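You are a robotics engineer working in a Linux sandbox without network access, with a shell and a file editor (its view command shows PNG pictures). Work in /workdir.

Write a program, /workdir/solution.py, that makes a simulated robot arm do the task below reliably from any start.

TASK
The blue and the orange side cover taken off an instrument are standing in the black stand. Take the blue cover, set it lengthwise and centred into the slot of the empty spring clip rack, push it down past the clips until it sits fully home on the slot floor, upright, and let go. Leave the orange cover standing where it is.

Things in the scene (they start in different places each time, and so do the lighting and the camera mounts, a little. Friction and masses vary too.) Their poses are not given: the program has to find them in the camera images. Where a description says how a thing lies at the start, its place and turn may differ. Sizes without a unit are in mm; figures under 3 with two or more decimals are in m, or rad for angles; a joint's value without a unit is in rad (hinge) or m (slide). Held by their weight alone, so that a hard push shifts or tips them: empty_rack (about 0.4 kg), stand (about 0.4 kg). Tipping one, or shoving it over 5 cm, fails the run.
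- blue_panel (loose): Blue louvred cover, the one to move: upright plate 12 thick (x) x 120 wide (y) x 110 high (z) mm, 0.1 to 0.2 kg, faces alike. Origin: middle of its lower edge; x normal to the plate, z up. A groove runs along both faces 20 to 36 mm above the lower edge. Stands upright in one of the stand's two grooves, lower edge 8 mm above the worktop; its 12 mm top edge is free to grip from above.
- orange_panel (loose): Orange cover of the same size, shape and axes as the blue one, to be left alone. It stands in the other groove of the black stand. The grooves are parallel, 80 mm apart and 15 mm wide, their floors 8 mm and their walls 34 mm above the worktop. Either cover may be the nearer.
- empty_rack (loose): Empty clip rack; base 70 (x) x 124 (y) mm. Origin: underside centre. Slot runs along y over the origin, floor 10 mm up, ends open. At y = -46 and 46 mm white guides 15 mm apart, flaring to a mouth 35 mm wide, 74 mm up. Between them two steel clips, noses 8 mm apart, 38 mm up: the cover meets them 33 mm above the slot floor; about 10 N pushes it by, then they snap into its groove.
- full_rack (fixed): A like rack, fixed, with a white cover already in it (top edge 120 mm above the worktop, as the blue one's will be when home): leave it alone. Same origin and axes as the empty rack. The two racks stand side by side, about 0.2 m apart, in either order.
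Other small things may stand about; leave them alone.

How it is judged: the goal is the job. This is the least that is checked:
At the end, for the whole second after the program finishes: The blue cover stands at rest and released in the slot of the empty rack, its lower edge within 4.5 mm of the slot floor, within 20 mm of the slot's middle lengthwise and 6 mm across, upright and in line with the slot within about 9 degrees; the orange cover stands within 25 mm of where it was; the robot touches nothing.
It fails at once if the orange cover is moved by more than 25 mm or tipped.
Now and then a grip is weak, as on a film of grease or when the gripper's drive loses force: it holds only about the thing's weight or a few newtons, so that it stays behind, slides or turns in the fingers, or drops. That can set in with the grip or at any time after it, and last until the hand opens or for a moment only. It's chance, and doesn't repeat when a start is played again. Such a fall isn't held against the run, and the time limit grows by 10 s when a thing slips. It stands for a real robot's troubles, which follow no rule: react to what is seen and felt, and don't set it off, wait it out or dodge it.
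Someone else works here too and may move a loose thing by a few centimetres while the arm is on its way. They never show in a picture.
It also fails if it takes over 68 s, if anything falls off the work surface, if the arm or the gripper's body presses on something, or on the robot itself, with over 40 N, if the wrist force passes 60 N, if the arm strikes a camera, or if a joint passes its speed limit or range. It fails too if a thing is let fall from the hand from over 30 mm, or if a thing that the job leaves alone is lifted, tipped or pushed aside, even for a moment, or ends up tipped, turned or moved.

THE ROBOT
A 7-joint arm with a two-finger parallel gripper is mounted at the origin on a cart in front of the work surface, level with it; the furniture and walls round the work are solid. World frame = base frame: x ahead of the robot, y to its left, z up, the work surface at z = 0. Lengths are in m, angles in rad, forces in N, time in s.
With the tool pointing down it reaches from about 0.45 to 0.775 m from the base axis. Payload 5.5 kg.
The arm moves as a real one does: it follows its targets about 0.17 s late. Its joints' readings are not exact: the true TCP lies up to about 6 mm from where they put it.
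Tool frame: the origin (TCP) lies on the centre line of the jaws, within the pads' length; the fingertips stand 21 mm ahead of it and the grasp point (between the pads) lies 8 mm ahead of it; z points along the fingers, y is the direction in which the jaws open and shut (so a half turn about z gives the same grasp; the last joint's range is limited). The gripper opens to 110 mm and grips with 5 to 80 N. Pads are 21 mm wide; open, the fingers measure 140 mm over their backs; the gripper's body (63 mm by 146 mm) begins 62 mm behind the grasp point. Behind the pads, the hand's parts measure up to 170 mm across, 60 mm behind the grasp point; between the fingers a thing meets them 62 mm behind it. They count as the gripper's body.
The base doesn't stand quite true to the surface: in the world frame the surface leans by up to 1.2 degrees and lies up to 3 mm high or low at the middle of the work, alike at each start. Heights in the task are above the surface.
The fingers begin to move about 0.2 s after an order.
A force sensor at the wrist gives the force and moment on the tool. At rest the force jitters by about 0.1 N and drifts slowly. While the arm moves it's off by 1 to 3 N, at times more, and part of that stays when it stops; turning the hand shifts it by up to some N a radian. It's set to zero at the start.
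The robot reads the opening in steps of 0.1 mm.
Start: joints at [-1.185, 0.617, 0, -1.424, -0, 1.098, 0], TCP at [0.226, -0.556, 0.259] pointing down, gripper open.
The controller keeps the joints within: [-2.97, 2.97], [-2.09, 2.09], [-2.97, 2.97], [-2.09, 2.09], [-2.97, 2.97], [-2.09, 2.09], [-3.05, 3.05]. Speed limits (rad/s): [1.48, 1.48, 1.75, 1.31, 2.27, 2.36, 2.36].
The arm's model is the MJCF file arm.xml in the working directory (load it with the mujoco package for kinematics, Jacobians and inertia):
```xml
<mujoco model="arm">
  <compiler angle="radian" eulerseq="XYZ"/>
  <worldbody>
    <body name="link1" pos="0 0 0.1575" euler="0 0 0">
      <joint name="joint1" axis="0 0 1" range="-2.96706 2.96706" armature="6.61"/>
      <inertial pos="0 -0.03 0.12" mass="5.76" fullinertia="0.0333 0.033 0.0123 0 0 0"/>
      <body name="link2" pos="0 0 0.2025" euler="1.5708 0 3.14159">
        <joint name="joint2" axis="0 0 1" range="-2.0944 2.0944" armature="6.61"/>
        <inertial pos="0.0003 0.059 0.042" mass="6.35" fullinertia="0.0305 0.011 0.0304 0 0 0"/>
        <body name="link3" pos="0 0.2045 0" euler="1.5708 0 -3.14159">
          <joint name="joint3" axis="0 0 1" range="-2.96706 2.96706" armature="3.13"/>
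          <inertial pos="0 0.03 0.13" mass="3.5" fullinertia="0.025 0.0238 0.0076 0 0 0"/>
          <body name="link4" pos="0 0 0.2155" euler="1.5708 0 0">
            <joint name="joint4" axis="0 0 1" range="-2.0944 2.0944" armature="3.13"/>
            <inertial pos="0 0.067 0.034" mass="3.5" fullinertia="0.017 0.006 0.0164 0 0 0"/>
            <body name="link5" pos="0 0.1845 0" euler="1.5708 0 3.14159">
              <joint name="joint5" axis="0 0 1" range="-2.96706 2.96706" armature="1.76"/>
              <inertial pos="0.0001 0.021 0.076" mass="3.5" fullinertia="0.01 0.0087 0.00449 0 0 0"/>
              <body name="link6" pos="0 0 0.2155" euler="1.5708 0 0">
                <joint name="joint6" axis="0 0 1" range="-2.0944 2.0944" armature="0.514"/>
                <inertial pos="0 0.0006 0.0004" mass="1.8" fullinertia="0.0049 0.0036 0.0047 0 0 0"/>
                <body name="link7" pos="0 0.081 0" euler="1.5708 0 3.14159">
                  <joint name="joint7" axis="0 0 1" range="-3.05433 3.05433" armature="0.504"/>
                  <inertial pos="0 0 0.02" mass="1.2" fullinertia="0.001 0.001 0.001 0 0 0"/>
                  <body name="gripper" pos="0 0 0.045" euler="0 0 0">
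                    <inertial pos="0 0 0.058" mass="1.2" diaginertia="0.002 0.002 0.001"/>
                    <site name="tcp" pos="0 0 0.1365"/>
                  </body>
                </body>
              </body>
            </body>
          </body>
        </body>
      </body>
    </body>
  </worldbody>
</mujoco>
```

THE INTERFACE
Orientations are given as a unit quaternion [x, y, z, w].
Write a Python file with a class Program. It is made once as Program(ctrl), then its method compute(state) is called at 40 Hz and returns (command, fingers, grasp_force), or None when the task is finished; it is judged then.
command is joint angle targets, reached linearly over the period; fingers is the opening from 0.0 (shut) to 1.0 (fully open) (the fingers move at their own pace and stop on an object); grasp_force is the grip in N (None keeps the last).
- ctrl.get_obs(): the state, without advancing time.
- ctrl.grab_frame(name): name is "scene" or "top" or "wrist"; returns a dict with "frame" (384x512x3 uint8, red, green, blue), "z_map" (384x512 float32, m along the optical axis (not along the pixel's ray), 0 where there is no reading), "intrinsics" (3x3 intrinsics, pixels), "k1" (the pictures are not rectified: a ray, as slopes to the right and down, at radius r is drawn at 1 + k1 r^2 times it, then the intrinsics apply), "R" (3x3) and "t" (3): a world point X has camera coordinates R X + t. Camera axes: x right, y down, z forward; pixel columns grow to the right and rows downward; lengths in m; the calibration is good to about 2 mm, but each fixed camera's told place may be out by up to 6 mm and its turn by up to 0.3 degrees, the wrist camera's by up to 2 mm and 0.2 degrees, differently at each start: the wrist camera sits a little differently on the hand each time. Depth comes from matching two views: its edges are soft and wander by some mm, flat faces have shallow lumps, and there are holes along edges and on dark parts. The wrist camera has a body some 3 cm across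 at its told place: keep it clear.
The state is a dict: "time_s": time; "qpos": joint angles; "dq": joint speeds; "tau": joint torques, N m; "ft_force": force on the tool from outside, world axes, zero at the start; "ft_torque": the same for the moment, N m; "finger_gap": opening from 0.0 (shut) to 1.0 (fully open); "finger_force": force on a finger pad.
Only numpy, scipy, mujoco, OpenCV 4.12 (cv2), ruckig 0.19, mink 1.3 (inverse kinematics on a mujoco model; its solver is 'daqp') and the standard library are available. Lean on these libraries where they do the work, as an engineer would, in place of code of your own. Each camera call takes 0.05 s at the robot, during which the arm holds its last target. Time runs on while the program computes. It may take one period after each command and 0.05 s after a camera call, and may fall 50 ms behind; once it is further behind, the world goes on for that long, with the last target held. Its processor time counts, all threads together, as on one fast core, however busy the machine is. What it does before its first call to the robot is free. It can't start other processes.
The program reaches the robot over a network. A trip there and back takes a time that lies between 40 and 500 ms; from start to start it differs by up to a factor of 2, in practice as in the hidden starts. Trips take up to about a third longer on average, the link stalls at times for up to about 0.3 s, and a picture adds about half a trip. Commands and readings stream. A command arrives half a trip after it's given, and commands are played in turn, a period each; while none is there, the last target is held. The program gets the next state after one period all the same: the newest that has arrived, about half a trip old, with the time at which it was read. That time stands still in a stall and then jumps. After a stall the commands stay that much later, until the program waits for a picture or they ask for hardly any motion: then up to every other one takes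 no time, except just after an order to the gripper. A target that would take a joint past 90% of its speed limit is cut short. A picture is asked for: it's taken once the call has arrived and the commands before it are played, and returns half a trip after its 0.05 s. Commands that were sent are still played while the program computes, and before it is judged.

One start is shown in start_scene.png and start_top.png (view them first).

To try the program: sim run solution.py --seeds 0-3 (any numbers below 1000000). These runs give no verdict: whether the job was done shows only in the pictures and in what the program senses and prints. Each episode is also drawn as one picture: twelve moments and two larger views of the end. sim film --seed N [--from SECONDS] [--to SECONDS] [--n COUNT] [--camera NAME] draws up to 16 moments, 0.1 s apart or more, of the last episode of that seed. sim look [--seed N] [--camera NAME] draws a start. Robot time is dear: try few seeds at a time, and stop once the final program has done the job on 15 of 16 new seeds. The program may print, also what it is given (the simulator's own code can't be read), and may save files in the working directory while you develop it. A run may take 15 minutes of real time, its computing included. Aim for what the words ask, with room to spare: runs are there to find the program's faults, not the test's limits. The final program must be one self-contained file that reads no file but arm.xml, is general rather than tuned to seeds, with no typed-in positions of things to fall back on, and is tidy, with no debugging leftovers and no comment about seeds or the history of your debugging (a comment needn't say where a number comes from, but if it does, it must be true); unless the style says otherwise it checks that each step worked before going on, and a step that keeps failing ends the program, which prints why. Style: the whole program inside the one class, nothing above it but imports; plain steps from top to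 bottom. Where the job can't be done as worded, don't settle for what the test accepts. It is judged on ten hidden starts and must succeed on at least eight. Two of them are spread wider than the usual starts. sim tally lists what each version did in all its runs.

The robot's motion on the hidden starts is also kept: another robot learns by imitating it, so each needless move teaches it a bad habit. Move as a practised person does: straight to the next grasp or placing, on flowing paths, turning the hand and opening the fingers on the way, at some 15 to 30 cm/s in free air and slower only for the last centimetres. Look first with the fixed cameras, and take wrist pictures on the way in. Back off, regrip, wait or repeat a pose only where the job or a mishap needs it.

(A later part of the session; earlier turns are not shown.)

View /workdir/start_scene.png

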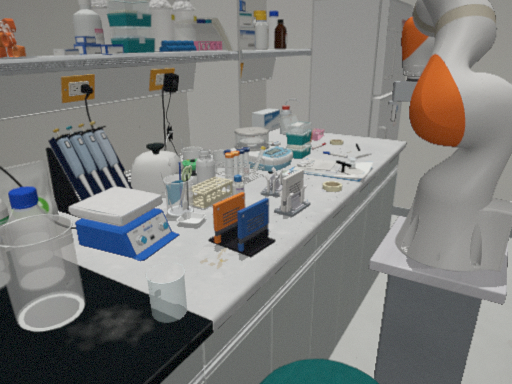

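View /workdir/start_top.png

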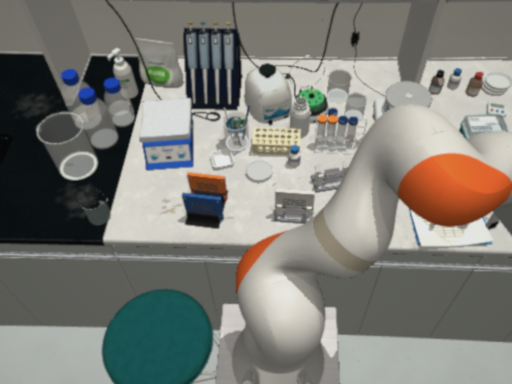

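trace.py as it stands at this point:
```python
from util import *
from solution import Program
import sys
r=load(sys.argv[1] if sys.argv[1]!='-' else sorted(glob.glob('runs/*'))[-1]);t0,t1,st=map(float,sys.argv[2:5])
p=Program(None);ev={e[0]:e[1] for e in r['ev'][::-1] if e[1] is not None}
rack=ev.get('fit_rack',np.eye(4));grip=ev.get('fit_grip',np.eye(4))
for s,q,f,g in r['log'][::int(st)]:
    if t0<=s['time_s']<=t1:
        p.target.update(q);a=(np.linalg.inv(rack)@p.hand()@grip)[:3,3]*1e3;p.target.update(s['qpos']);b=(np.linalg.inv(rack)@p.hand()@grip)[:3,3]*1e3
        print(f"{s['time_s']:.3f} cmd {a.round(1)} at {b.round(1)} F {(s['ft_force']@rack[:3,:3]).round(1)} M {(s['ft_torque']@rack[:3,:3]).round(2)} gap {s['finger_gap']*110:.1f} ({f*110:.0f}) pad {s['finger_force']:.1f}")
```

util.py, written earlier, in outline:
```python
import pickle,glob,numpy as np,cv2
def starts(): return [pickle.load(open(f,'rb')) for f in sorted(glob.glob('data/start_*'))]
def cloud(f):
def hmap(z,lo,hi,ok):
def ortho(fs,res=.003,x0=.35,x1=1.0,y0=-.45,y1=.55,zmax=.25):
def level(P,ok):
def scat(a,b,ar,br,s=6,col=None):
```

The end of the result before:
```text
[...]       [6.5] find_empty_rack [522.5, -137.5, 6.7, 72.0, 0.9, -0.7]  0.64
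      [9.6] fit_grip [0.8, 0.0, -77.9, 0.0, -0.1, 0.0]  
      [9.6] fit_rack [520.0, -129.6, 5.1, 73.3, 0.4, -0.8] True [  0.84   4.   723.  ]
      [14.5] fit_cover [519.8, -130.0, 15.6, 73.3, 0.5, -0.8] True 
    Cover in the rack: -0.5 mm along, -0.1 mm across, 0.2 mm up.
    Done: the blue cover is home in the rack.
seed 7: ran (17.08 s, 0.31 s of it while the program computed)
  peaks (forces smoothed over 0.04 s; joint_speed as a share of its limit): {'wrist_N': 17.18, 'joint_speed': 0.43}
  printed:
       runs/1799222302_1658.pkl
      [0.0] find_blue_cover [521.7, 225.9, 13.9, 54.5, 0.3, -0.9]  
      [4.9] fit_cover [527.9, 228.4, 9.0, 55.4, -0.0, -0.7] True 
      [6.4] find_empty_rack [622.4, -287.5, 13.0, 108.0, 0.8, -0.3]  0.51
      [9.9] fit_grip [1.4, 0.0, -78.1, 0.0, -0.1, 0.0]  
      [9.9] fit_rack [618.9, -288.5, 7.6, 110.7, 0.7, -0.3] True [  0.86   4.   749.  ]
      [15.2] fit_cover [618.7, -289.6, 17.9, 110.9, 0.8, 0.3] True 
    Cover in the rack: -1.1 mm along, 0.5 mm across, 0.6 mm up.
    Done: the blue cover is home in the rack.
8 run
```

```bash
cd /workdir; python trace.py runs/1799222261_1580.pkl 9.4 14 3; echo; python trace.py runs/1799222261_1574.pkl 5.7 8.8 3;echo;  python trace.py runs/1799222261_1575.pkl 11 13.5 3; sim film --seed 2 --from 10 --to 14 --n 12
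```

```text
9.450 cmd [ 96.7 -11.4 159.6] at [151.1 -34.2 159.6] F [-0.8 -0.4 -0.8] M [ 0.    0.03 -0.  ] gap 11.9 (0) pad 16.0
9.525 cmd [ 96.6 -11.4 159.6] at [135.  -27.5 159.6] F [-2.   1.1 -2.2] M [0.03 0.05 0.  ] gap 11.9 (0) pad 16.0
10.150 cmd [ 95.8 -11.3 159.4] at [ 96.7 -11.4 159.5] F [-0.2  0.  -1.4] M [-0.01 -0.03 -0.01] gap 11.9 (0) pad 16.0
10.225 cmd [ 92.3 -10.9 158.7] at [ 96.7 -11.4 159.5] F [-0.2 -0.1 -1.4] M [ 0.   -0.02 -0.  ] gap 11.9 (0) pad 16.0
10.292 cmd [ 85.  -10.  157.2] at [ 96.6 -11.3 159.5] F [-0.2  0.1 -1.5] M [ 0.   -0.02 -0.  ] gap 11.9 (0) pad 16.0
10.375 cmd [ 74.5  -8.8 155.1] at [ 96.6 -11.3 159.5] F [ 0.   0.1 -1.2] M [ 0.01 -0.02 -0.  ] gap 11.9 (0) pad 16.0
10.450 cmd [ 62.9  -7.4 152.7] at [ 96.5 -11.3 159.5] F [ 0.3  0.  -1.3] M [-0.   -0.05 -0.  ] gap 11.9 (0) pad 16.0
10.517 cmd [ 51.2  -6.  150.4] at [ 95.6 -11.3 159.3] F [ 0.8 -0.3 -1.3] M [-0.01 -0.08 -0.01] gap 11.9 (0) pad 16.0
10.600 cmd [ 39.6  -4.6 147.5] at [ 92.8 -10.9 158.8] F [ 1.1  0.  -0.9] M [-0.02 -0.1  -0.01] gap 11.9 (0) pad 16.0
10.667 cmd [ 28.5  -3.3 143. ] at [ 88.4 -10.5 157.9] F [ 1.5 -0.6 -1.5] M [-0.01 -0.12 -0.  ] gap 11.9 (0) pad 16.0
10.742 cmd [ 18.6  -2.2 136.4] at [ 80.7  -9.6 156.4] F [ 0.9 -0.5 -1. ] M [-0.02 -0.09 -0.  ] gap 11.9 (0) pad 16.0
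10.808 cmd [ 10.4  -1.2 127.7] at [ 72.1  -8.6 154.6] F [ 0.5 -0.  -1.1] M [-0.01 -0.06 -0.  ] gap 11.9 (0) pad 16.0
10.892 cmd [  4.7  -0.5 117.2] at [ 60.1  -7.3 152.2] F [0.2 0.4 0.3] M [ 0.   -0.04 -0.01] gap 11.9 (0) pad 16.0
10.975 cmd [  1.4  -0.2 105.6] at [ 47.5  -5.8 149.2] F [ 0.3 -0.4  0. ] M [-0.   -0.02 -0.01] gap 11.9 (0) pad 16.0
11.042 cmd [ 0.1 -0.  94. ] at [ 37.7  -4.7 145.8] F [-0.2 -0.1  0. ] M [-0. -0. -0.] gap 11.9 (0) pad 16.0
11.125 cmd [ 0.   0.  84.3] at [ 26.1  -3.3 139.8] F [-0.2  0.4  0.3] M [-0.    0.01 -0.01] gap 11.9 (0) pad 16.0
11.200 cmd [ 0.   0.  78.1] at [ 17.1  -2.2 132.4] F [-0.7 -0.2  0.5] M [0.   0.03 0.  ] gap 11.9 (0) pad 16.0
11.225 cmd [ 0.  0. 74.] at [ 14.6  -1.9 129.6] F [-1.4 -0.   0.2] M [-0.01  0.04  0.  ] gap 11.9 (0) pad 16.0
11.342 cmd [ 0.   0.  70.3] at [  5.7  -0.8 114. ] F [-0.7  0.6 -1.3] M [0.01 0.04 0.  ] gap 11.9 (0) pad 16.0
11.425 cmd [ 0.   0.  66.5] at [  2.4  -0.4 101.9] F [-0.3 -0.6 -1.1] M [0.   0.01 0.  ] gap 11.9 (0) pad 16.0
11.492 cmd [ 0.   0.  62.8] at [ 1.2 -0.2 93.1] F [-0.6  0.4 -2.3] M [ 0.   -0.   -0.01] gap 11.9 (0) pad 16.0
11.550 cmd [ 0.   0.  59.1] at [ 0.7 -0.  86.5] F [-0.3 -0.  -1.7] M [ 0.   -0.02 -0.01] gap 11.9 (0) pad 16.0
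11.642 cmd [ 0.   0.  55.4] at [ 0.3  0.  78.9] F [ 0.1  0.1 -2.1] M [-0.01 -0.02  0.  ] gap 11.9 (0) pad 16.0
11.733 cmd [ 0.   0.  51.6] at [ 0.1  0.  73.1] F [ 0.2 -0.3 -1.2] M [-0.   -0.03  0.  ] gap 11.9 (0) pad 16.0
11.775 cmd [ 0.   0.  47.9] at [ 0.1  0.  70.8] F [ 0.1 -0.8 -0. ] M [-0.28 -0.08 -0.03] gap 11.9 (0) pad 16.0
11.850 cmd [ 0.   0.  44.2] at [-0.  -0.1 66.9] F [-0.8 -1.4  0.5] M [-0.3  -0.01  0.02] gap 11.9 (0) pad 16.0
11.900 cmd [ 0.   0.  40.4] at [-0.  -0.1 64.3] F [-0.2 -0.9  0.5] M [-0.29 -0.02  0.01] gap 11.9 (0) pad 16.0
11.992 cmd [ 0.   0.  36.7] at [-0.  -0.1 59.7] F [-0.1 -0.9  0.6] M [-0.3  -0.02  0.02] gap 11.9 (0) pad 16.0
12.058 cmd [ 0.  0. 33.] at [-0.  -0.1 56.4] F [-0.1 -1.1 -0.2] M [-0.29 -0.02  0.01] gap 11.9 (0) pad 16.0
12.175 cmd [ 0.   0.  29.2] at [ 0.  -0.  50.5] F [ 0.1 -0.6 -1.4] M [-0.06 -0.02  0.01] gap 11.9 (0) pad 16.0
12.258 cmd [ 0.   0.  25.5] at [-0.  -0.1 46.4] F [-0.7 -0.9 -0.7] M [-0.18 -0.03  0.  ] gap 11.9 (0) pad 16.0
12.275 cmd [ 0.   0.  21.7] at [-0.  -0.1 45.5] F [-0.8 -1.  -0.3] M [-0.29 -0.03  0.01] gap 11.9 (0) pad 16.0
12.408 cmd [ 0.   0.  17.9] at [-0.1 -0.1 39. ] F [ 0.1 -0.1  5. ] M [0.   0.03 0.  ] gap 11.9 (0) pad 16.0
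12.475 cmd [ 0.   0.  14.4] at [-0.1 -0.1 35.7] F [-0.5  0.1  1.2] M [-0.03  0.    0.02] gap 11.9 (0) pad 8.0
12.508 cmd [ 0.   0.  12.4] at [-0.1 -0.1 34. ] F [-0.8 -0.2  1.2] M [-0.03 -0.01  0.01] gap 11.9 (0) pad 8.0
12.617 cmd [ 0.   0.  11.3] at [-0.1 -0.1 28.6] F [-0.7 -0.1  1.5] M [-0.04 -0.01  0.  ] gap 11.9 (0) pad 8.0
12.700 cmd [ 0.   0.  10.1] at [-0.  -0.1 24.4] F [-0.7 -0.   1.9] M [-0.04 -0.    0.01] gap 11.9 (0) pad 8.0
12.750 cmd [0. 0. 9.] at [-0.  -0.1 21.9] F [-0.1 -0.7  1.5] M [-0.03 -0.01  0.01] gap 11.9 (0) pad 8.0
12.833 cmd [0.  0.  8.1] at [-0.  -0.  17.8] F [ 0.3 -0.4 -1.4] M [-0.06 -0.01  0.01] gap 11.9 (0) pad 8.0
12.917 cmd [0. 0. 8.] at [ 0.1  0.  14.7] F [ 0.2 -0.  -2.6] M [-0.13 -0.05 -0.01] gap 11.9 (0) pad 8.0
12.975 cmd [0. 0. 8.] at [ 0.1  0.  13.2] F [-0.  -0.5 -2. ] M [-0.2  -0.05  0.02] gap 11.9 (0) pad 8.0
13.075 cmd [0. 0. 8.] at [ 0.1  0.  11.2] F [-0.4 -0.1 -0.9] M [ 0.   -0.03 -0.  ] gap 11.9 (0) pad 8.0
13.158 cmd [0. 0. 8.] at [-0.  -0.1 10.1] F [ 2.3  2.  14.7] M [ 0.48 -0.49 -0.01] gap 11.9 (62) pad 8.0
13.200 cmd [0. 0. 8.] at [-0.1 -0.1  9.7] F [ 1.7  2.2 14.7] M [ 0.56 -0.4  -0.01] gap 11.9 (62) pad 8.0
13.292 cmd [0. 0. 8.] at [-0.2 -0.1  9. ] F [ 1.5  2.1 15. ] M [ 0.56 -0.29 -0.02] gap 11.9 (62) pad 8.0
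13.375 cmd [0. 0. 8.] at [-0.2 -0.1  8.7] F [ 1.1  2.2 14.8] M [ 0.57 -0.28 -0.01] gap 11.9 (62) pad 8.0
13.450 cmd [0. 0. 8.] at [-0.3 -0.1  8.6] F [ 1.1  2.7 14.9] M [ 0.58 -0.27 -0.01] gap 11.9 (62) pad 8.0
13.508 cmd [0. 0. 8.] at [-0.3 -0.1  8.5] F [ 1.2  2.3 15. ] M [ 0.58 -0.27 -0.01] gap 11.9 (62) pad 8.0
13.600 cmd [0. 0. 8.] at [-0.2 -0.1  8.3] F [-0.5  0.2 -0.1] M [-0.02 -0.01 -0.  ] gap 16.7 (62) pad 0.0
13.675 cmd [0.  0.  8.3] at [-0.  -0.   8.1] F [-0.2 -0.1  0.2] M [-0.   -0.04 -0.  ] gap 40.9 (62) pad 0.0
13.750 cmd [ 0.   0.  10.8] at [0. 0. 8.] F [ 0.  -0.1  0.2] M [-0.01 -0.03  0.  ] gap 57.6 (62) pad 0.0
13.808 cmd [ 0.1  0.  16.9] at [-0. -0.  8.] F [ 0.1 -0.   0.2] M [-0.01 -0.03 -0.  ] gap 60.7 (62) pad 0.0
13.900 cmd [ 0.3  0.  27. ] at [-0.  0.  8.] F [-0.1 -0.3 -0.1] M [ 0.01 -0.03  0.  ] gap 61.8 (62) pad 0.0
13.975 cmd [ 0.5  0.  40.7] at [0. 0. 8.] F [-0.2 -0.1 -0.2] M [ 0.   -0.03 -0.01] gap 61.9 (62) pad 0.0

5.758 cmd [ 352.9 -128.     7.7] at [ 352.6 -128.2   43.8] F [-0.8 -0.1  0.1] M [ 0.01 -0.03 -0.  ] gap 62.0 (62) pad 0.0
6.492 cmd [ 352.9 -128.     7.7] at [ 352.9 -128.     7.8] F [-0.3 -0.2  2.7] M [0.05 0.04 0.  ] gap 11.9 (0) pad 16.0
6.567 cmd [ 352.9 -128.     8.5] at [ 352.9 -128.     7.8] F [-0.5  0.1  2.9] M [ 0.09  0.03 -0.  ] gap 11.9 (0) pad 16.0
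6.617 cmd [ 352.9 -128.    11.8] at [ 352.9 -128.     7.8] F [ 0.1 -0.4  0.7] M [-0.03 -0.01  0.  ] gap 11.9 (0) pad 8.0
6.700 cmd [ 352.8 -128.    18. ] at [ 352.9 -128.     7.8] F [-0.  -0.4  0.5] M [-0.04 -0.01 -0.01] gap 11.9 (0) pad 6.5
6.783 cmd [ 352.8 -127.9   25.3] at [ 352.9 -128.     7.8] F [ 0.1 -0.4 -0.7] M [-0.06 -0.02 -0.01] gap 11.9 (0) pad 6.4
6.858 cmd [ 352.7 -127.9   32.9] at [ 352.9 -127.9    8.1] F [-0.1 -0.4 -1. ] M [-0.08 -0.   -0.  ] gap 11.9 (0) pad 6.4
6.942 cmd [ 352.7 -127.9   41.9] at [ 352.9 -127.9   10.2] F [ 0.  -0.3 -0.8] M [-0.05 -0.    0.01] gap 11.9 (0) pad 6.4
7.008 cmd [ 352.6 -127.9   54.4] at [ 352.9 -127.9   13.2] F [-0.3 -0.2 -1.2] M [-0.05  0.    0.01] gap 11.9 (0) pad 6.4
7.075 cmd [ 352.5 -127.9   70.8] at [ 352.8 -127.9   17.5] F [-0.1 -0.2 -0.8] M [-0.02 -0.01  0.  ] gap 11.9 (0) pad 6.4
7.158 cmd [ 351.2 -127.2   90.5] at [ 352.8 -127.9   24.3] F [ 0.7 -0.5  0.6] M [ 0.05 -0.03 -0.  ] gap 11.9 (0) pad 6.4
7.233 cmd [ 346.4 -124.9  110.7] at [ 352.8 -127.9   31.1] F [ 0.8 -0.4 -1.6] M [ 0.01 -0.03  0.  ] gap 11.9 (0) pad 6.4
7.300 cmd [ 336.8 -120.1  128.5] at [ 352.7 -127.9   38.4] F [-0.2 -0.1 -2.2] M [-0.02 -0.01  0.01] gap 11.9 (0) pad 6.4
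7.333 cmd [ 322.4 -112.9  141.4] at [ 352.7 -127.9   42.8] F [-0.5 -0.4 -2.2] M [-0.02 -0.01  0.02] gap 11.9 (0) pad 6.4
7.425 cmd [ 311.2 -107.3  146.7] at [ 352.5 -127.9   58.5] F [ 1.   0.4 -1.4] M [-0.01 -0.04 -0.  ] gap 6.2 (62) pad 0.0
7.517 cmd [ 311.2 -107.3  146.7] at [ 351.4 -127.5   78.9] F [ 0.9 -0.8 -0.8] M [-0.03 -0.08 -0.  ] gap 0.9 (62) pad 0.0
7.600 cmd [ 311.2 -107.3  146.7] at [ 347.3 -125.7   99.5] F [ 1.9 -1.  -0.3] M [-0.05 -0.12 -0.01] gap 0.5 (62) pad 0.0
7.675 cmd [ 311.2 -107.3  146.7] at [ 339.6 -122.   117. ] F [2.1 0.1 1. ] M [-0.06 -0.14 -0.  ] gap 0.5 (62) pad 0.0
7.750 cmd [ 311.2 -107.3  146.7] at [ 328.2 -116.6  131.2] F [-1.   1.3  3.1] M [0.04 0.08 0.  ] gap 0.5 (62) pad 0.0
7.842 cmd [ 311.2 -107.3  146.7] at [ 317.9 -111.4  140.8] F [-1.7  0.2  1.8] M [ 0.06  0.09 -0.  ] gap 0.5 (62) pad 0.0
7.917 cmd [ 311.2 -107.3  146.7] at [ 314.1 -109.2  144.2] F [0.3 0.2 1.1] M [ 0.02  0.03 -0.01] gap 5.3 (62) pad 0.0
7.967 cmd [ 311.2 -107.3  146.7] at [ 312.8 -108.4  145.3] F [-0.5  0.3  0.4] M [ 0.02  0.02 -0.  ] gap 20.3 (62) pad 0.0
8.067 cmd [ 311.7 -107.5  146.2] at [ 311.7 -107.6  146.3] F [ 0.1 -0.   0.1] M [ 0.01 -0.01 -0.  ] gap 53.9 (62) pad 0.0
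8.133 cmd [ 314.1 -108.7  143.7] at [ 311.4 -107.4  146.5] F [-0.1 -0.3 -0.2] M [ 0.   -0.02 -0.01] gap 60.0 (62) pad 0.0
8.208 cmd [ 319.1 -111.2  138.6] at [ 311.3 -107.3  146.6] F [ 0.1 -0.1  0.3] M [-0.01 -0.02  0.  ] gap 61.6 (62) pad 0.0
8.258 cmd [ 326.3 -114.8  131.2] at [ 311.2 -107.3  146.7] F [-0.1 -0.5  0.1] M [-0.   -0.02 -0.  ] gap 61.9 (62) pad 0.0
8.367 cmd [ 334.5 -118.9  122.9] at [ 311.4 -107.4  146.6] F [-0.5  0.1  0.1] M [ 0.01 -0.01 -0.  ] gap 62.0 (62) pad 0.0
8.408 cmd [ 342.2 -122.8  115.1] at [ 311.6 -107.5  146.2] F [-0.6  0.3  0.7] M [0.02 0.01 0.  ] gap 62.0 (62) pad 0.0
8.508 cmd [ 348.  -125.7  109.2] at [ 314.1 -108.9  143.7] F [0.  0.2 0.8] M [0.02 0.04 0.  ] gap 62.0 (62) pad 0.0
8.583 cmd [ 351.3 -127.3  105.8] at [ 318.2 -111.   139.5] F [-0.8  0.2  0.2] M [ 0.02  0.04 -0.  ] gap 62.0 (62) pad 0.0
8.633 cmd [ 352.3 -127.8  104.8] at [ 322.  -112.9  135.6] F [-2.   0.3 -0.3] M [0.02 0.03 0.  ] gap 62.0 (62) pad 0.0
8.725 cmd [ 352.4 -127.9  104.7] at [ 330.4 -117.1  127.1] F [-0.3 -1.1  0.7] M [ 0.   -0.01 -0.01] gap 62.0 (62) pad 0.0

11.067 cmd [-0.   0.  66.5] at [ 1.7 -0.3 96.2] F [-0.6  1.3 -1.9] M [ 0.02  0.02 -0.01] gap 11.9 (0) pad 16.0
11.133 cmd [-0.   0.  62.8] at [ 0.8 -0.1 88.3] F [-0.1  0.4 -2.9] M [ 0.02 -0.    0.01] gap 11.9 (0) pad 16.0
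11.200 cmd [-0.   0.  59.1] at [ 0.4 -0.1 82.2] F [-0.   0.4 -2.6] M [ 0.   -0.01  0.01] gap 11.9 (0) pad 16.0
11.292 cmd [-0.   0.  55.4] at [ 0.1  0.1 76.4] F [ 0.1  0.2 -1.9] M [ 0.02 -0.02  0.  ] gap 11.9 (0) pad 16.0
11.350 cmd [-0.   0.  51.6] at [ 0.   0.  73.4] F [ 0.7 -0.  -2. ] M [ 0.01 -0.02 -0.01] gap 11.9 (0) pad 16.0
11.442 cmd [-0.   0.  47.9] at [ 0.   0.  68.7] F [-0.7  0.1 -2.2] M [ 0.02 -0.02  0.01] gap 11.9 (0) pad 16.0
11.492 cmd [-0.   0.  44.2] at [-0.   0.  66.2] F [-0.2  0.  -2.2] M [ 0.01 -0.02 -0.  ] gap 11.9 (0) pad 16.0
11.583 cmd [-0.   0.  40.4] at [-0.   0.  61.7] F [ 0.1  0.3 -1.8] M [ 0.01 -0.02 -0.  ] gap 11.9 (0) pad 16.0
11.658 cmd [-0.   0.  36.7] at [-0.   0.  57.9] F [-0.6  0.3 -1.8] M [ 0.01 -0.01  0.01] gap 11.9 (0) pad 16.0
11.733 cmd [-0.  0. 33.] at [-0.   0.  54.2] F [-0.3 -0.1 -2. ] M [ 0.01 -0.02  0.  ] gap 11.9 (0) pad 16.0
11.825 cmd [-0.   0.  29.2] at [-0.   0.  49.6] F [ 0.1  0.1 -1.7] M [ 0.03 -0.02  0.  ] gap 11.9 (0) pad 16.0
11.900 cmd [-0.   0.  25.5] at [-0.   0.1 45.9] F [ 0.3  1.4 -0.6] M [ 0.26 -0.03  0.  ] gap 11.9 (0) pad 16.0
11.933 cmd [-0.   0.  21.7] at [-0.   0.1 44.2] F [-0.2  1.2 -0.3] M [ 0.37 -0.03  0.  ] gap 11.9 (0) pad 16.0
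11.992 cmd [-0.   0.  17.9] at [ 0.   0.  41.4] F [-0.6 -0.   2.8] M [ 0.16 -0.02  0.01] gap 11.9 (0) pad 16.0
12.108 cmd [-0.   0.  14.4] at [ 0.   0.  35.6] F [0.1 0.8 0.2] M [ 0.18 -0.02  0.02] gap 11.9 (0) pad 8.0
12.192 cmd [-0.   0.  12.4] at [ 0.   0.  31.4] F [0.3 1.3 1.2] M [ 0.19 -0.02  0.02] gap 11.9 (0) pad 8.0
12.250 cmd [-0.   0.  11.3] at [ 0.   0.  28.5] F [0.4 1.  0.9] M [ 0.19 -0.02  0.02] gap 11.9 (0) pad 8.0
12.333 cmd [-0.   0.  10.1] at [ 0.   0.  24.3] F [-0.4  0.3  0.7] M [ 0.19 -0.03  0.02] gap 11.9 (0) pad 8.0
12.392 cmd [-0.  0.  9.] at [ 0.   0.  21.4] F [-0.2  0.4  0.6] M [ 0.2  -0.03  0.01] gap 11.9 (0) pad 8.0
12.492 cmd [-0.   0.   8.1] at [-0.   0.1 16.7] F [ 0.   1.1 -3.2] M [ 0.13 -0.03  0.01] gap 11.9 (0) pad 8.0
12.567 cmd [-0.  0.  8.] at [-0.1  0.2 14.2] F [ 0.1  0.4 -2.6] M [ 0.1  -0.02  0.01] gap 11.9 (0) pad 8.0
12.617 cmd [-0.  0.  8.] at [-0.1  0.2 12.9] F [ 0.2  1.1 -2. ] M [ 0.29 -0.03  0.01] gap 11.9 (0) pad 8.0
12.717 cmd [-0.  0.  8.] at [-0.   0.1 11. ] F [-0.3  0.5 -1.3] M [ 0.01 -0.03  0.01] gap 11.9 (0) pad 8.0
12.792 cmd [-0.  0.  8.] at [-0.   0.   9.8] F [0.  0.8 1.2] M [ 0.15 -0.03 -0.  ] gap 11.9 (62) pad 8.0
12.867 cmd [-0.  0.  8.] at [-0.   0.1  8.9] F [0.  0.5 0.6] M [ 0.12 -0.03  0.01] gap 11.9 (62) pad 8.0
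12.933 cmd [-0.  0.  8.] at [-0.   0.1  8.4] F [0.2 0.5 0.8] M [ 0.12 -0.02 -0.  ] gap 11.9 (62) pad 8.0
12.975 cmd [-0.  0.  8.] at [-0.   0.   8.3] F [0.  0.4 0.7] M [ 0.14 -0.02 -0.  ] gap 11.9 (62) pad 8.0
13.075 cmd [-0.  0.  8.] at [-0.   0.   8.1] F [0.3 0.8 1. ] M [ 0.15 -0.03 -0.01] gap 11.9 (62) pad 8.0
13.167 cmd [-0.  0.  8.] at [-0.  0.  8.] F [0.3 0.2 0.2] M [ 0.01 -0.03 -0.  ] gap 13.5 (62) pad 0.0
13.242 cmd [0.  0.  8.3] at [0. 0. 8.] F [-0.2  0.1  0.2] M [ 0.02 -0.02 -0.  ] gap 34.7 (62) pad 0.0
13.317 cmd [ 0.   0.  10.8] at [-0. -0.  8.] F [0.  0.2 0.2] M [ 0.02 -0.03  0.  ] gap 55.7 (62) pad 0.0
13.375 cmd [ 0.1  0.  16.9] at [ 0. -0.  8.] F [0.1 0.2 0.2] M [ 0.01 -0.02 -0.  ] gap 60.1 (62) pad 0.0
13.467 cmd [ 0.2  0.  27. ] at [-0. -0.  8.] F [0.  0.  0.3] M [ 0.02 -0.02 -0.  ] gap 61.8 (62) pad 0.0
picture: /workdir/pics/part_0_2.png
```

View /workdir/pics/part_0_2.png

```bash
cd /workdir; python trace.py runs/1799222261_1574.pkl 15.5 18 3; echo;python trace.py runs/1799222261_1581.pkl 6.2 8.6 3; python - <<'E'
from util import *
r=load('runs/1799222261_1580.pkl');ims=[[],[]]
for n,f,o,k in r['pics'][-2:]:
    P,ok=cloud(f);ims[0].append(f['frame'][...,::-1]);ims[1].append(hmap(P[...,2],-.02,.14,ok));print(o['time_s'])
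cv2.imwrite('pics/a.png',cv2.resize(np.vstack([np.hstack(i) for i in ims]),None,fx=1.5,fy=1.5))
E
```

View /workdir/pics/a.png

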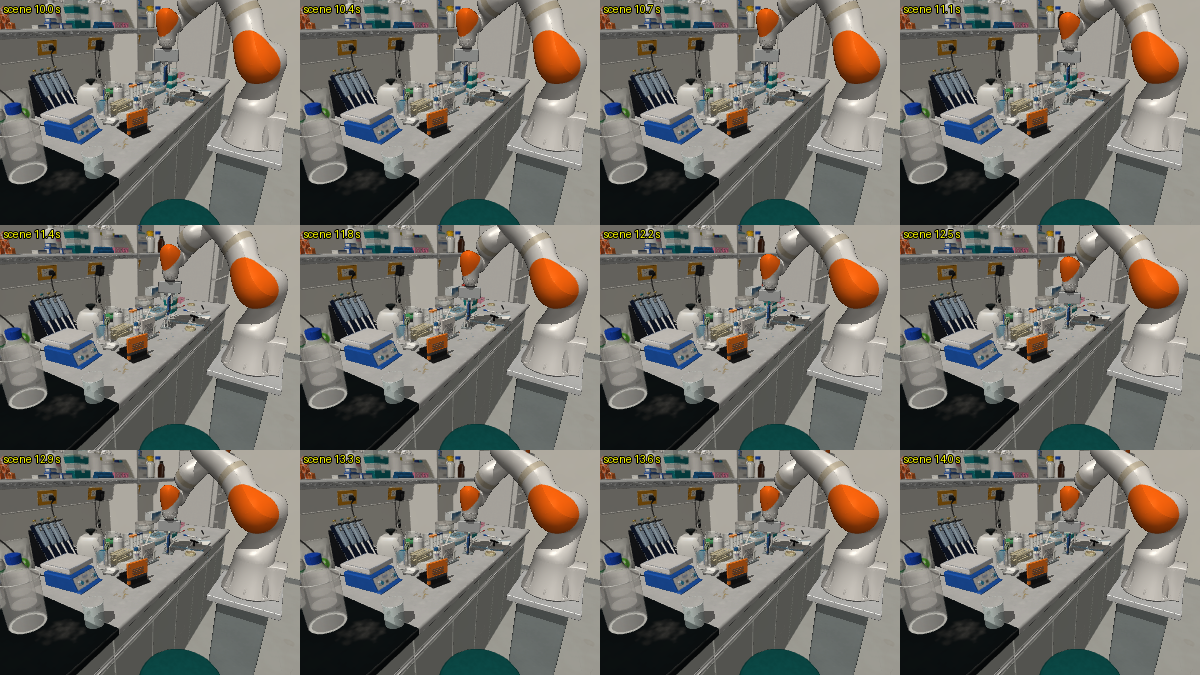

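```text
15.558 cmd [ 0.   0.  19.2] at [-0.  -0.  40.2] F [-0.6  0.8  4.5] M [ 0.18 -0.03  0.  ] gap 11.9 (0) pad 16.0
15.633 cmd [ 0.   0.  15.4] at [-0.  -0.  36.5] F [-0.2  0.2  1. ] M [ 0.19 -0.02 -0.01] gap 11.9 (0) pad 16.0
15.708 cmd [ 0.   0.  12.9] at [-0.   0.  32.7] F [ 0.1 -0.   1.7] M [ 0.16 -0.03 -0.01] gap 11.9 (0) pad 8.0
15.775 cmd [ 0.   0.  11.6] at [-0.   0.  29.4] F [0.3 0.4 0.9] M [ 0.18 -0.03 -0.  ] gap 11.9 (0) pad 8.0
15.858 cmd [ 0.   0.  10.5] at [-0.   0.  25.2] F [0.2 0.5 0.8] M [ 0.19 -0.03 -0.  ] gap 11.9 (0) pad 8.0
15.933 cmd [0.  0.  9.4] at [-0.   0.  21.4] F [0.2 0.4 0.9] M [ 0.18 -0.03 -0.01] gap 11.9 (0) pad 8.0
16.017 cmd [0.  0.  8.3] at [ 0.   0.1 17.4] F [ 0.   1.1 -1. ] M [ 0.17 -0.02  0.  ] gap 11.9 (0) pad 8.0
16.050 cmd [0. 0. 8.] at [ 0.   0.1 16.1] F [-0.3  0.6 -3.1] M [ 0.12 -0.02 -0.  ] gap 11.9 (0) pad 8.0
16.167 cmd [0. 0. 8.] at [ 0.1  0.2 12.7] F [ 0.   1.2 -2.2] M [ 0.18 -0.04 -0.01] gap 11.9 (0) pad 8.0
16.217 cmd [0. 0. 8.] at [ 0.   0.1 11.8] F [-0.1  0.1  0.7] M [ 0.09 -0.03  0.  ] gap 11.9 (0) pad 8.0
16.300 cmd [0. 0. 8.] at [ 0.   0.1 10.3] F [-0.3  0.5  0.5] M [ 0.16 -0.03 -0.  ] gap 11.9 (0) pad 8.0
16.375 cmd [0. 0. 8.] at [0.  0.1 9.2] F [-0.2  1.1  0.4] M [ 0.16 -0.03 -0.  ] gap 11.9 (0) pad 8.0
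16.400 cmd [0. 0. 8.] at [0.  0.1 9. ] F [-0.1  1.1  0.6] M [ 0.16 -0.03 -0.  ] gap 11.9 (0) pad 8.0
16.533 cmd [0. 0. 8.] at [0.  0.1 8.2] F [0.2 0.7 0.7] M [ 0.17 -0.03  0.01] gap 11.9 (0) pad 8.0
16.592 cmd [0. 0. 8.] at [0.  0.1 8.1] F [-0.   0.6  0.4] M [ 0.17 -0.04 -0.  ] gap 11.9 (0) pad 8.0
16.683 cmd [0. 0. 8.] at [0.  0.1 8. ] F [0.3 0.6 0.5] M [ 0.16 -0.04  0.01] gap 11.9 (0) pad 8.0
16.742 cmd [0. 0. 8.] at [0.  0.1 8. ] F [0.  0.5 0.6] M [ 0.17 -0.03 -0.01] gap 11.9 (0) pad 8.0
16.817 cmd [0. 0. 8.] at [0. 0. 8.] F [0.3 0.4 0.9] M [ 0.16 -0.04  0.  ] gap 11.9 (0) pad 8.0
16.917 cmd [0. 0. 8.] at [0. 0. 8.] F [0.3 0.6 1.2] M [ 0.18 -0.05 -0.01] gap 11.9 (0) pad 8.0
16.992 cmd [0. 0. 8.] at [0. 0. 8.] F [0.2 0.6 1.3] M [ 0.18 -0.06 -0.  ] gap 11.9 (0) pad 8.0
17.058 cmd [0. 0. 8.] at [0. 0. 8.] F [0.5 0.5 1.3] M [ 0.18 -0.05  0.  ] gap 11.9 (0) pad 8.0
17.133 cmd [0. 0. 8.] at [0. 0. 8.] F [0.3 0.5 1.3] M [ 0.19 -0.06 -0.  ] gap 11.9 (0) pad 8.0
17.192 cmd [0. 0. 8.] at [0. 0. 8.] F [0.2 0.5 1.4] M [ 0.18 -0.05  0.  ] gap 11.9 (0) pad 8.0
17.233 cmd [0. 0. 8.] at [0. 0. 8.] F [0.1 0.7 1.4] M [ 0.18 -0.04 -0.  ] gap 11.9 (0) pad 8.0
17.333 cmd [0. 0. 8.] at [0. 0. 8.] F [0.3 0.6 1.2] M [ 0.18 -0.05  0.01] gap 11.9 (62) pad 8.0
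17.433 cmd [0. 0. 8.] at [0. 0. 8.] F [0.2 0.5 1.1] M [ 0.18 -0.06 -0.  ] gap 11.9 (62) pad 8.0
17.508 cmd [0. 0. 8.] at [0. 0. 8.] F [0.1 0.6 1.3] M [ 0.19 -0.06 -0.  ] gap 11.9 (62) pad 8.0
17.583 cmd [0. 0. 8.] at [0. 0. 8.] F [0.3 0.6 1.3] M [ 0.18 -0.05 -0.  ] gap 11.9 (62) pad 8.0
17.658 cmd [0. 0. 8.] at [0. 0. 8.] F [0.4 0.6 1.3] M [ 0.18 -0.05 -0.  ] gap 11.9 (62) pad 8.0
17.683 cmd [0. 0. 8.] at [0. 0. 8.] F [0.4 0.7 1.3] M [ 0.18 -0.06  0.  ] gap 11.9 (62) pad 8.0
17.808 cmd [0.  0.  8.1] at [-0. -0.  8.] F [ 0.3 -0.  -0.3] M [-0.   -0.03 -0.  ] gap 40.9 (62) pad 0.0
17.875 cmd [0.  0.  9.6] at [-0. -0.  8.] F [ 0.2 -0.  -0.2] M [ 0.   -0.03 -0.  ] gap 56.7 (62) pad 0.0
17.942 cmd [ 0.1  0.  14.4] at [-0. -0.  8.] F [ 0.1  0.  -0.1] M [ 0.01 -0.02 -0.01] gap 60.7 (62) pad 0.0

6.967 cmd [217.5 107.9   9.8] at [217.5 107.9   9.9] F [-0.5  0.7  4.1] M [0.22 0.09 0.  ] gap 11.9 (0) pad 16.0
7.000 cmd [217.5 107.9  10.6] at [217.5 107.9   9.9] F [-0.6  0.7  4.2] M [ 0.22  0.09 -0.  ] gap 11.9 (0) pad 16.0
7.075 cmd [217.5 107.9  13.9] at [217.5 107.9   9.9] F [-0.2  0.3  0.4] M [ 0.03 -0.01  0.01] gap 12.0 (0) pad 5.4
7.150 cmd [217.4 107.9  20.1] at [217.5 107.9   9.8] F [-0.  -0.1  0.3] M [ 0.01 -0.03 -0.  ] gap 12.0 (0) pad 4.2
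7.250 cmd [217.4 107.9  27.4] at [217.5 107.9   9.8] F [-0.1 -0.2  0.2] M [ 0.01 -0.02  0.  ] gap 12.0 (0) pad 4.2
7.317 cmd [217.4 107.9  34.9] at [217.5 107.9   9.8] F [ 0.1  0.1 -0.5] M [-0.01 -0.03  0.01] gap 12.0 (0) pad 4.2
7.392 cmd [217.4 107.9  43.9] at [217.5 108.   10. ] F [-0.1 -0.  -0.9] M [-0.03 -0.03  0.  ] gap 12.0 (0) pad 4.2
7.483 cmd [217.4 107.9  56.2] at [217.4 108.   11.9] F [ 0.1 -0.4 -1.6] M [-0.06 -0.04 -0.  ] gap 12.0 (0) pad 4.2
7.542 cmd [217.3 107.8  72.4] at [217.4 108.   14.5] F [-0.2 -0.4 -0.4] M [ 0.03 -0.01 -0.  ] gap 12.0 (0) pad 4.2
7.617 cmd [216.7 107.2  91.9] at [217.4 108.   17.8] F [-0.1  0.1 -1.5] M [ 0.01 -0.02 -0.  ] gap 12.0 (0) pad 4.2
7.708 cmd [213.8 104.  112.1] at [217.4 108.   23.5] F [-0.3 -0.1 -1.2] M [-0.03 -0.03  0.  ] gap 12.0 (0) pad 4.2
7.775 cmd [207.7  97.4 130.4] at [217.4 107.9  29.1] F [-1.1  0.2 -1.6] M [-0.01 -0.02  0.  ] gap 12.0 (0) pad 4.2
7.858 cmd [198.2  87.  144.1] at [217.4 107.9  37.8] F [-1.   0.4 -1.5] M [-0.02 -0.02 -0.  ] gap 12.0 (0) pad 4.2
7.908 cmd [186.5  74.3 152. ] at [217.4 107.9  44.4] F [-0.3  0.6 -1.5] M [-0.01 -0.02  0.  ] gap 11.9 (0) pad 4.2
7.983 cmd [173.9  60.7 155.1] at [217.4 107.8  56.9] F [-0.4  0.9 -1.3] M [ 0.02 -0.02  0.  ] gap 10.5 (0) pad 0.0
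8.025 cmd [169.7  56.1 155.4] at [217.3 107.7  65.3] F [ 0.1  1.1 -0.7] M [ 0.03 -0.03  0.01] gap 4.3 (62) pad 0.0
8.158 cmd [169.7  56.1 155.4] at [215.2 104.8  96.8] F [ 0.3  1.6 -0.2] M [ 0.08 -0.08 -0.  ] gap 0.5 (62) pad 0.0
8.225 cmd [169.7  56.1 155.4] at [211.6 100.7 113. ] F [1.2 2.  0.9] M [ 0.1  -0.09  0.  ] gap 0.5 (62) pad 0.0
8.258 cmd [169.7  56.1 155.4] at [209.1  97.8 120.5] F [1.9 3.2 1.5] M [ 0.09 -0.1   0.01] gap 0.5 (62) pad 0.0
8.333 cmd [169.7  56.1 155.4] at [201.2  89.1 134.8] F [0.8 0.5 1.8] M [ 0.08 -0.08  0.01] gap 0.5 (62) pad 0.0
8.467 cmd [169.7  56.1 155.4] at [182.9  69.3 149.5] F [-2.  -2.7  1.8] M [-0.12  0.1   0.01] gap 0.5 (62) pad 0.0
8.542 cmd [169.7  56.1 155.4] at [175.8  62.1 152.7] F [-1.9 -2.   0.3] M [-0.09  0.08  0.  ] gap 0.5 (62) pad 0.0
9.975
14.9083
```

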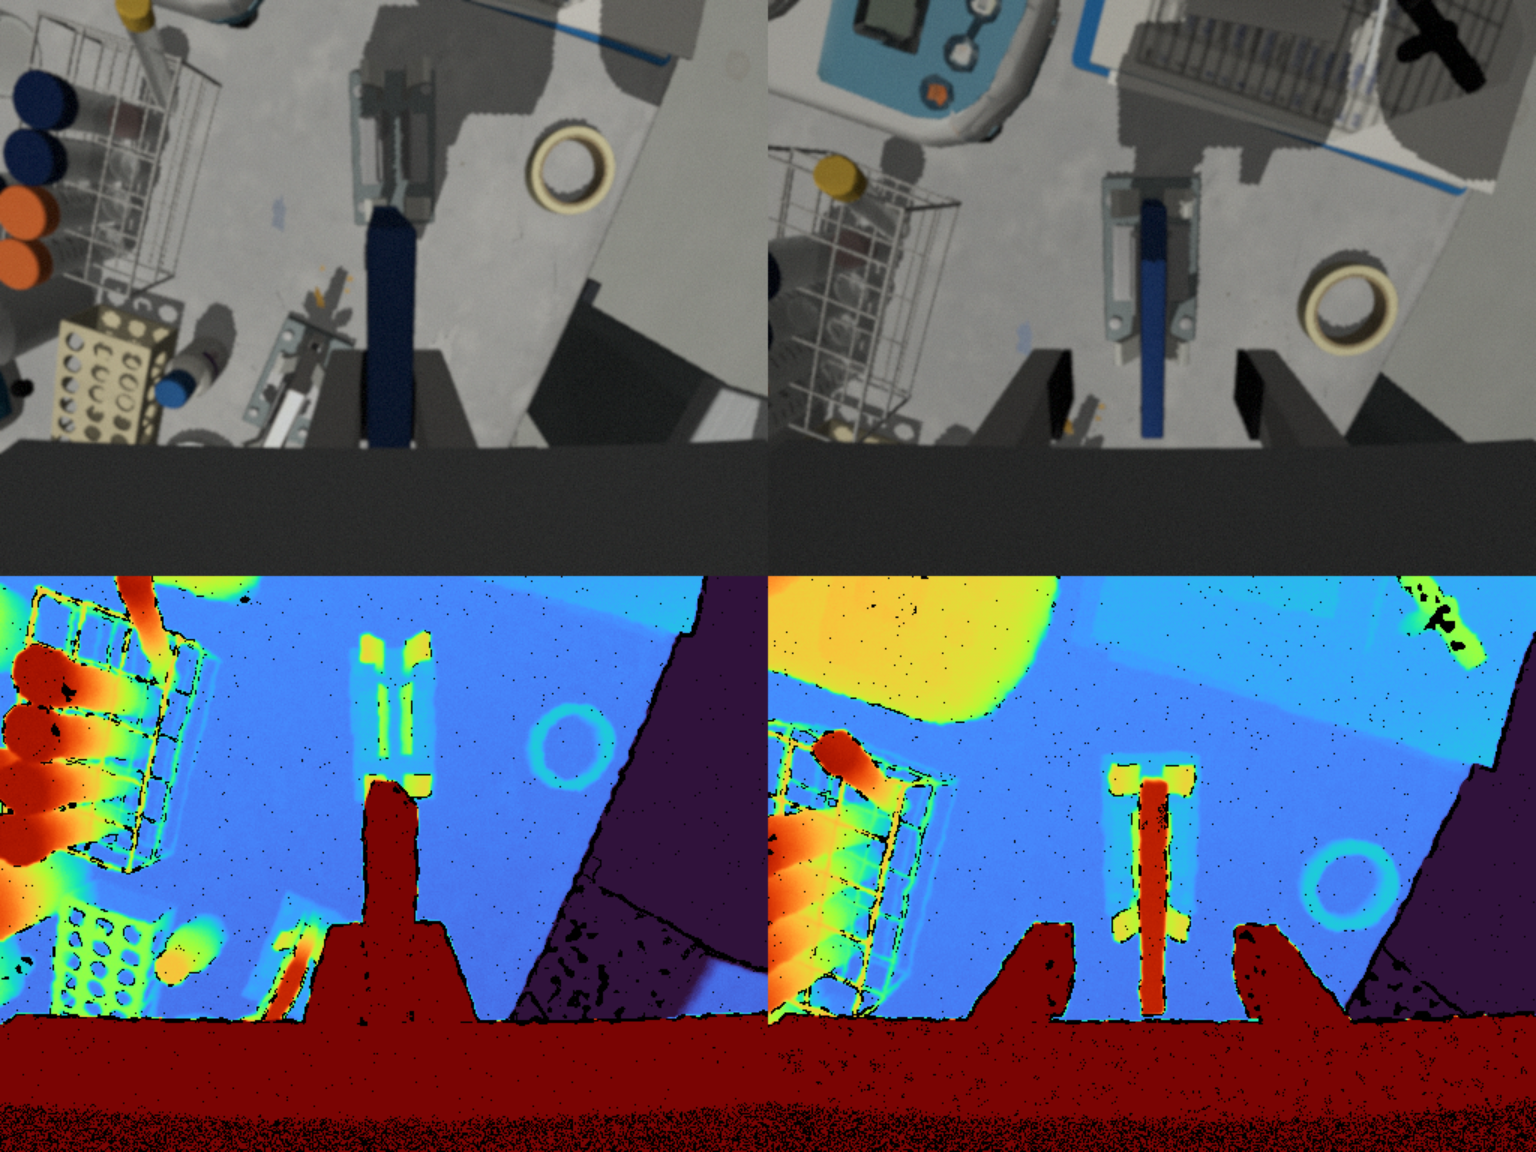

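```bash
cd /workdir; cat > solution.py <<'E'
import cv2
import mink
import mujoco
import numpy as np
import ruckig
from scipy.optimize import least_squares
from scipy.spatial.transform import Rotation
from scipy.stats import siegelslopes


class Program:
    """Moves the blue cover from its stand into the empty clip rack.

    Poses are 4x4 matrices in the world frame. Cover, rack and hand use the same axes: x along the
    cover's width, y across it, z up. Their origins are the middle of the cover's lower edge, the
    middle of the rack's underside and the grasp point. The wrist camera is on the hand's -x side.
    """

    DT = 0.025
    TRIES = 4

    # The things, m
    WIDTH, THICKNESS, HEIGHT = 0.120, 0.012, 0.110
    STAND_FLOOR, SLOT_FLOOR, MOUTH = 0.008, 0.010, 0.074
    HALF_BASE = (0.062, 0.035)

    # A quarter of the rack's upper parts, mm: from and to along the slot, and the outline across it
    GUIDE = (39, 53), [(7.5, 35), (7.5, 56), (17.5, 73), (21.5, 71), (12.5, 55), (12.5, 35)]
    CLIP = (0, 30), [(5, 33), (4, 38), (10, 54), (11.5, 54), (10.5, 35)]

    # Seeing
    BLUE, ORANGE = (100, 122), (4, 20)  # hue ranges
    CELL, MAP = 0.005, (180, 320)  # overhead maps: a cell's size, and cells along x and y
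    SOFT_EDGE = 0.0015  # what the soft edges of the depth take off the end of a face

    # The hand, m
    HAND_IN_TOOL = np.array([[1, 0, 0, 0], [0, -1, 0, 0], [0, 0, -1, 0.008], [0, 0, 0, 1.0]])
    STROKE, OPENING = 0.110, 0.062
    GRIP_DEPTH = 0.032  # grasp point below the cover's top edge

    # The way, m and m/s
    LOOK_HEIGHT = 0.065  # grasp point above the cover's top edge, for its picture
    CARRY_HEIGHT, HOVER_HEIGHT = 0.160, 0.095  # held cover's lower edge above the worktop
    FAST, NEAR, SLOW, CREEP = 0.28, 0.16, 0.055, 0.015

    # Forces, N. The arm is too stiff and its readings too late to stop at a contact, so the grip
    # limits the push: the pads slide on the cover at about twice the grip force.
    GRIP, SEATING_GRIP, HARD_GRIP = 16.0, 8.0, 60.0
    BUMP, SEATED, JAMMED = 10.0, 7.0, 22.0

    class Stop(Exception):
        """The job cannot go on."""

    def __init__(self, ctrl):
        self.ctrl = ctrl
        model = mujoco.MjModel.from_xml_path("arm.xml")
        self.target = mink.Configuration(model)
        self.reading = mink.Configuration(model)
        self.reach_task = mink.FrameTask("tcp", "site", position_cost=1.0, orientation_cost=0.3)
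        self.elbow_task = mink.PostureTask(model, cost=[0, 0, 0.01, 0, 0, 0, 0])
        self.elbow_task.set_target(np.zeros(7))
        speeds = [1.48, 1.48, 1.75, 1.31, 2.27, 2.36, 2.36]
        self.limits = [
            mink.ConfigurationLimit(model, min_distance_from_limits=0.03),
            mink.VelocityLimit(model, {f"joint{i + 1}": 0.8 * v for i, v in enumerate(speeds)}),
        ]
        self.grid = (np.indices(self.MAP) + 0.5 - np.array([0, self.MAP[1] // 2])[:, None, None]) * self.CELL
        self.rays = {}
        self.mount, self.camera_skew = None, 0.0
        self.opening, self.grip_force = self.STROKE, self.GRIP
        self.speed = 0.0
        self.state = None
        self.job = self.steps()

    def compute(self, state):
        self.state = state
        try:
            next(self.job)
        except StopIteration:
            return None
        except self.Stop as why:
            print(f"Stopped: {why}")
            return None
        return self.target.q, self.opening / self.STROKE, self.grip_force

    # ------------------------------------------------------------------ the job

    def steps(self):
        """The whole job; each yield sends one command."""
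        self.target.update(self.state["qpos"])

        # 1. Find the blue cover with the fixed cameras.
        views = [self.picture("top"), self.picture("scene")]
        cover = self.find_blue_cover(views)
        self.calibrate_wrist_camera()

        # 2. Swing over to it and take its exact pose from the wrist camera.
        self.opening = self.OPENING
        cover, _ = yield from self.inspect_cover(cover)
        stand, rack, in_rack = cover, None, False

        for _ in range(self.TRIES):
            # 3. Close the fingers on it. Meanwhile find the rack, which the arm may have hidden before.
            cover = self.straightened(cover, rack if in_rack else stand)
            if (yield from self.reach_down(cover)):
                grip = np.linalg.inv(self.hand()) @ cover
                yield from self.close_hand()
                if rack is None:
                    rack = self.find_empty_rack([self.picture("top"), *views])

                # 4. Carry it over the rack and set it into the slot, unless it stands there already.
                if in_rack:
                    in_slot = yield from self.gripped()
                else:
                    in_slot = (yield from self.lift_off()) and (yield from self.carry(grip, rack))
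                    if in_slot:
                        in_slot, rack, grip = yield from self.enter_slot(grip, rack)

                # 5. Push it past the clips and onto the slot floor.
                if in_slot:
                    yield from self.push_home(grip, rack)
                cover = self.beneath(self.hand_now() @ grip, stand)

            # 6. Let go, rise and see whether it is home.
            yield from self.open_hand()
            cover, view = yield from self.inspect_cover(cover)
            if rack is not None and np.linalg.norm((cover - rack)[:2, 3]) < 0.07:
                rack = self.fit_rack(view, rack)[0]
            in_rack = rack is not None and self.stands_in(cover, rack)
            if in_rack and self.is_home(cover, rack):
                print("Done: the blue cover is home in the rack.")
                return
            print("The blue cover is not home yet.")
        raise self.Stop(f"the blue cover is not home after {self.TRIES} tries.")

    def inspect_cover(self, expected):
        """Go above the standing cover; its pose from the wrist camera, and the picture."""
        for _ in range(3):
            yield from self.swing_to(self.over(expected, self.LOOK_HEIGHT))
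            view = self.picture("wrist")
            expected, clear = self.fit_cover(view, expected)
            if clear:
                return expected, view
            if expected is None:
                expected = self.find_blue_cover([self.picture("scene"), self.picture("top")])
        raise self.Stop("the wrist camera does not get a clear view of the blue cover's top edge.")

    def reach_down(self, cover):
        """Bring the open fingers down on both sides of the cover; False if they bump into something."""
        zero = self.state["ft_force"]
        bumped = lambda: np.linalg.norm(self.state["ft_force"] - zero) > self.BUMP
        path = [self.over(cover, 0.04), self.over(cover, -self.GRIP_DEPTH)]
        if (yield from self.glide(path, self.NEAR, blend=0.025, abort=bumped)):
            return True
        print("The fingers bumped into something on the way down.")
        self.target.update(self.state["qpos"])
        return False

    def close_hand(self):
        self.opening, self.grip_force = 0.0, self.GRIP
        yield

    def open_hand(self):
        self.opening, self.grip_force = self.OPENING, self.GRIP
        if not (yield from self.wait_for(lambda: self.gap() > self.THICKNESS + 0.004, 2.5)):
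            raise self.Stop("the fingers do not open.")

    def gripped(self):
        """Wait for the fingers to close; True if they hold the cover firmly."""
        if (yield from self.wait_for(self.firm, 1.5)):
            return True
        print(f"No firm grip: {self.gap() * 1000:.1f} mm, {self.state['finger_force']:.0f} N.")
        return False

    def lift_off(self):
        """Start the cover out of its groove. If the grip feels weak, set it back and grip anew."""
        start = self.hand()
        for _ in range(self.TRIES):
            if (yield from self.gripped()):
                if (yield from self.glide([start @ self.shift(z=0.025)], 0.1, end_speed=0.1,
                                          abort=lambda: not self.firm())):
                    return True
                print("The grip feels weak: gripping anew.")
                self.grip_force = self.SEATING_GRIP
                yield from self.glide([start], 0.1)
            if not self.holding():
                return False
            yield from self.open_hand()
            yield from self.close_hand()
            yield from self.wait_for(lambda: self.gap() > 0.03, 0.3)
        raise self.Stop("the grip keeps feeling weak.")

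    def carry(self, grip, rack):
        """Take the cover up, over the other covers and down to just above the rack; False if it is lost."""
        def lost():
            if not self.firm():
                self.grip_force = self.HARD_GRIP
            return not self.holding()

        cover = self.hand() @ grip
        up = cover @ self.shift(z=self.CARRY_HEIGHT - self.seen_from(rack, cover[:3, 3])[2])
        path = [up, rack @ self.shift(z=self.CARRY_HEIGHT), rack @ self.shift(z=self.HOVER_HEIGHT)]
        if (yield from self.glide([pose @ np.linalg.inv(grip) for pose in path], self.FAST, blend=0.08, abort=lost)):
            return True
        print("The cover slipped out of the fingers.")
        return False

    def enter_slot(self, grip, rack):
        """Line the cover up from a wrist picture and lower it between the guides.

        Returns whether the cover is still in the hand, the rack's pose and the cover's pose in the hand.
        """
        for _ in range(self.TRIES):
            view = self.picture("wrist")
            seen = self.fit_grip(view)
            if seen is None:
                print("The cover is no longer in the hand.")
                return False, rack, grip
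            grip = seen
            rack, clear = self.fit_rack(view, rack)
            at = lambda z, x=0.0: rack @ self.shift(x=x, z=z) @ np.linalg.inv(grip)

            # A cover that has slid or turned in the fingers must first rise clear of the guides.
            lowest = min(self.corner_heights(self.hand() @ grip, rack))
            rise = [self.hand() @ self.shift(z=self.HOVER_HEIGHT - lowest)] if lowest < self.MOUTH + 0.01 else []
            if not clear:
                print("The rack is not clearly seen: looking from further up.")
                path = [*rise, at(self.CARRY_HEIGHT), at(self.CARRY_HEIGHT, x=0.07)]
                yield from self.glide(path, self.NEAR, blend=0.03)
                rack = self.fit_rack(self.picture("wrist"), rack, reach=0.2)[0]
                yield from self.glide([at(self.CARRY_HEIGHT), at(self.HOVER_HEIGHT)], self.NEAR, blend=0.05)
                continue

            self.zero = self.state["ft_force"] if self.hand_is_still() else self.ctrl.get_obs()["ft_force"]
            path = [*rise, at(self.MOUTH + 0.012), at(self.MOUTH)]
            yield from self.glide(path, 0.1, end_speed=self.SLOW, blend=0.012)
            self.grip_force = self.GRIP
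            jammed = lambda: self.push() > self.JAMMED
            if (yield from self.glide([at(0.028)], self.SLOW, end_speed=self.SLOW, abort=jammed)):
                return True, rack, grip
            print("The cover met the rack beside the slot: backing off.")
            yield from self.glide([at(self.HOVER_HEIGHT)], self.NEAR)
        raise self.Stop("the cover does not go into the slot.")

    def push_home(self, grip, rack):
        at = lambda z, x=0.0: rack @ self.shift(x=x, z=z) @ np.linalg.inv(grip)
        x, _, z = self.seen_from(rack, (self.hand() @ grip)[:3, 3])
        if z > 0.03:
            yield from self.glide([at(0.028, x)], self.SLOW, end_speed=self.SLOW)
        self.grip_force = self.SEATING_GRIP
        # Once the clips are in its groove, the cover is free to slide along the slot to the middle.
        path = [at(self.SLOT_FLOOR + 0.002, x), at(self.SLOT_FLOOR + 0.002)]
        yield from self.glide(path, self.SLOW, end_speed=self.CREEP)
        yield from self.glide([at(self.SLOT_FLOOR - 0.002)], self.CREEP)
        seated = lambda: self.push() > self.SEATED
        yield from self.wait_for(lambda: seated() or self.hand_is_still(), 1.5)
        if not seated():
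            print("The slot floor was not felt: the grip may have given way.")
E
python - <<'E'
print("see next")
E
```

```text
see next
```

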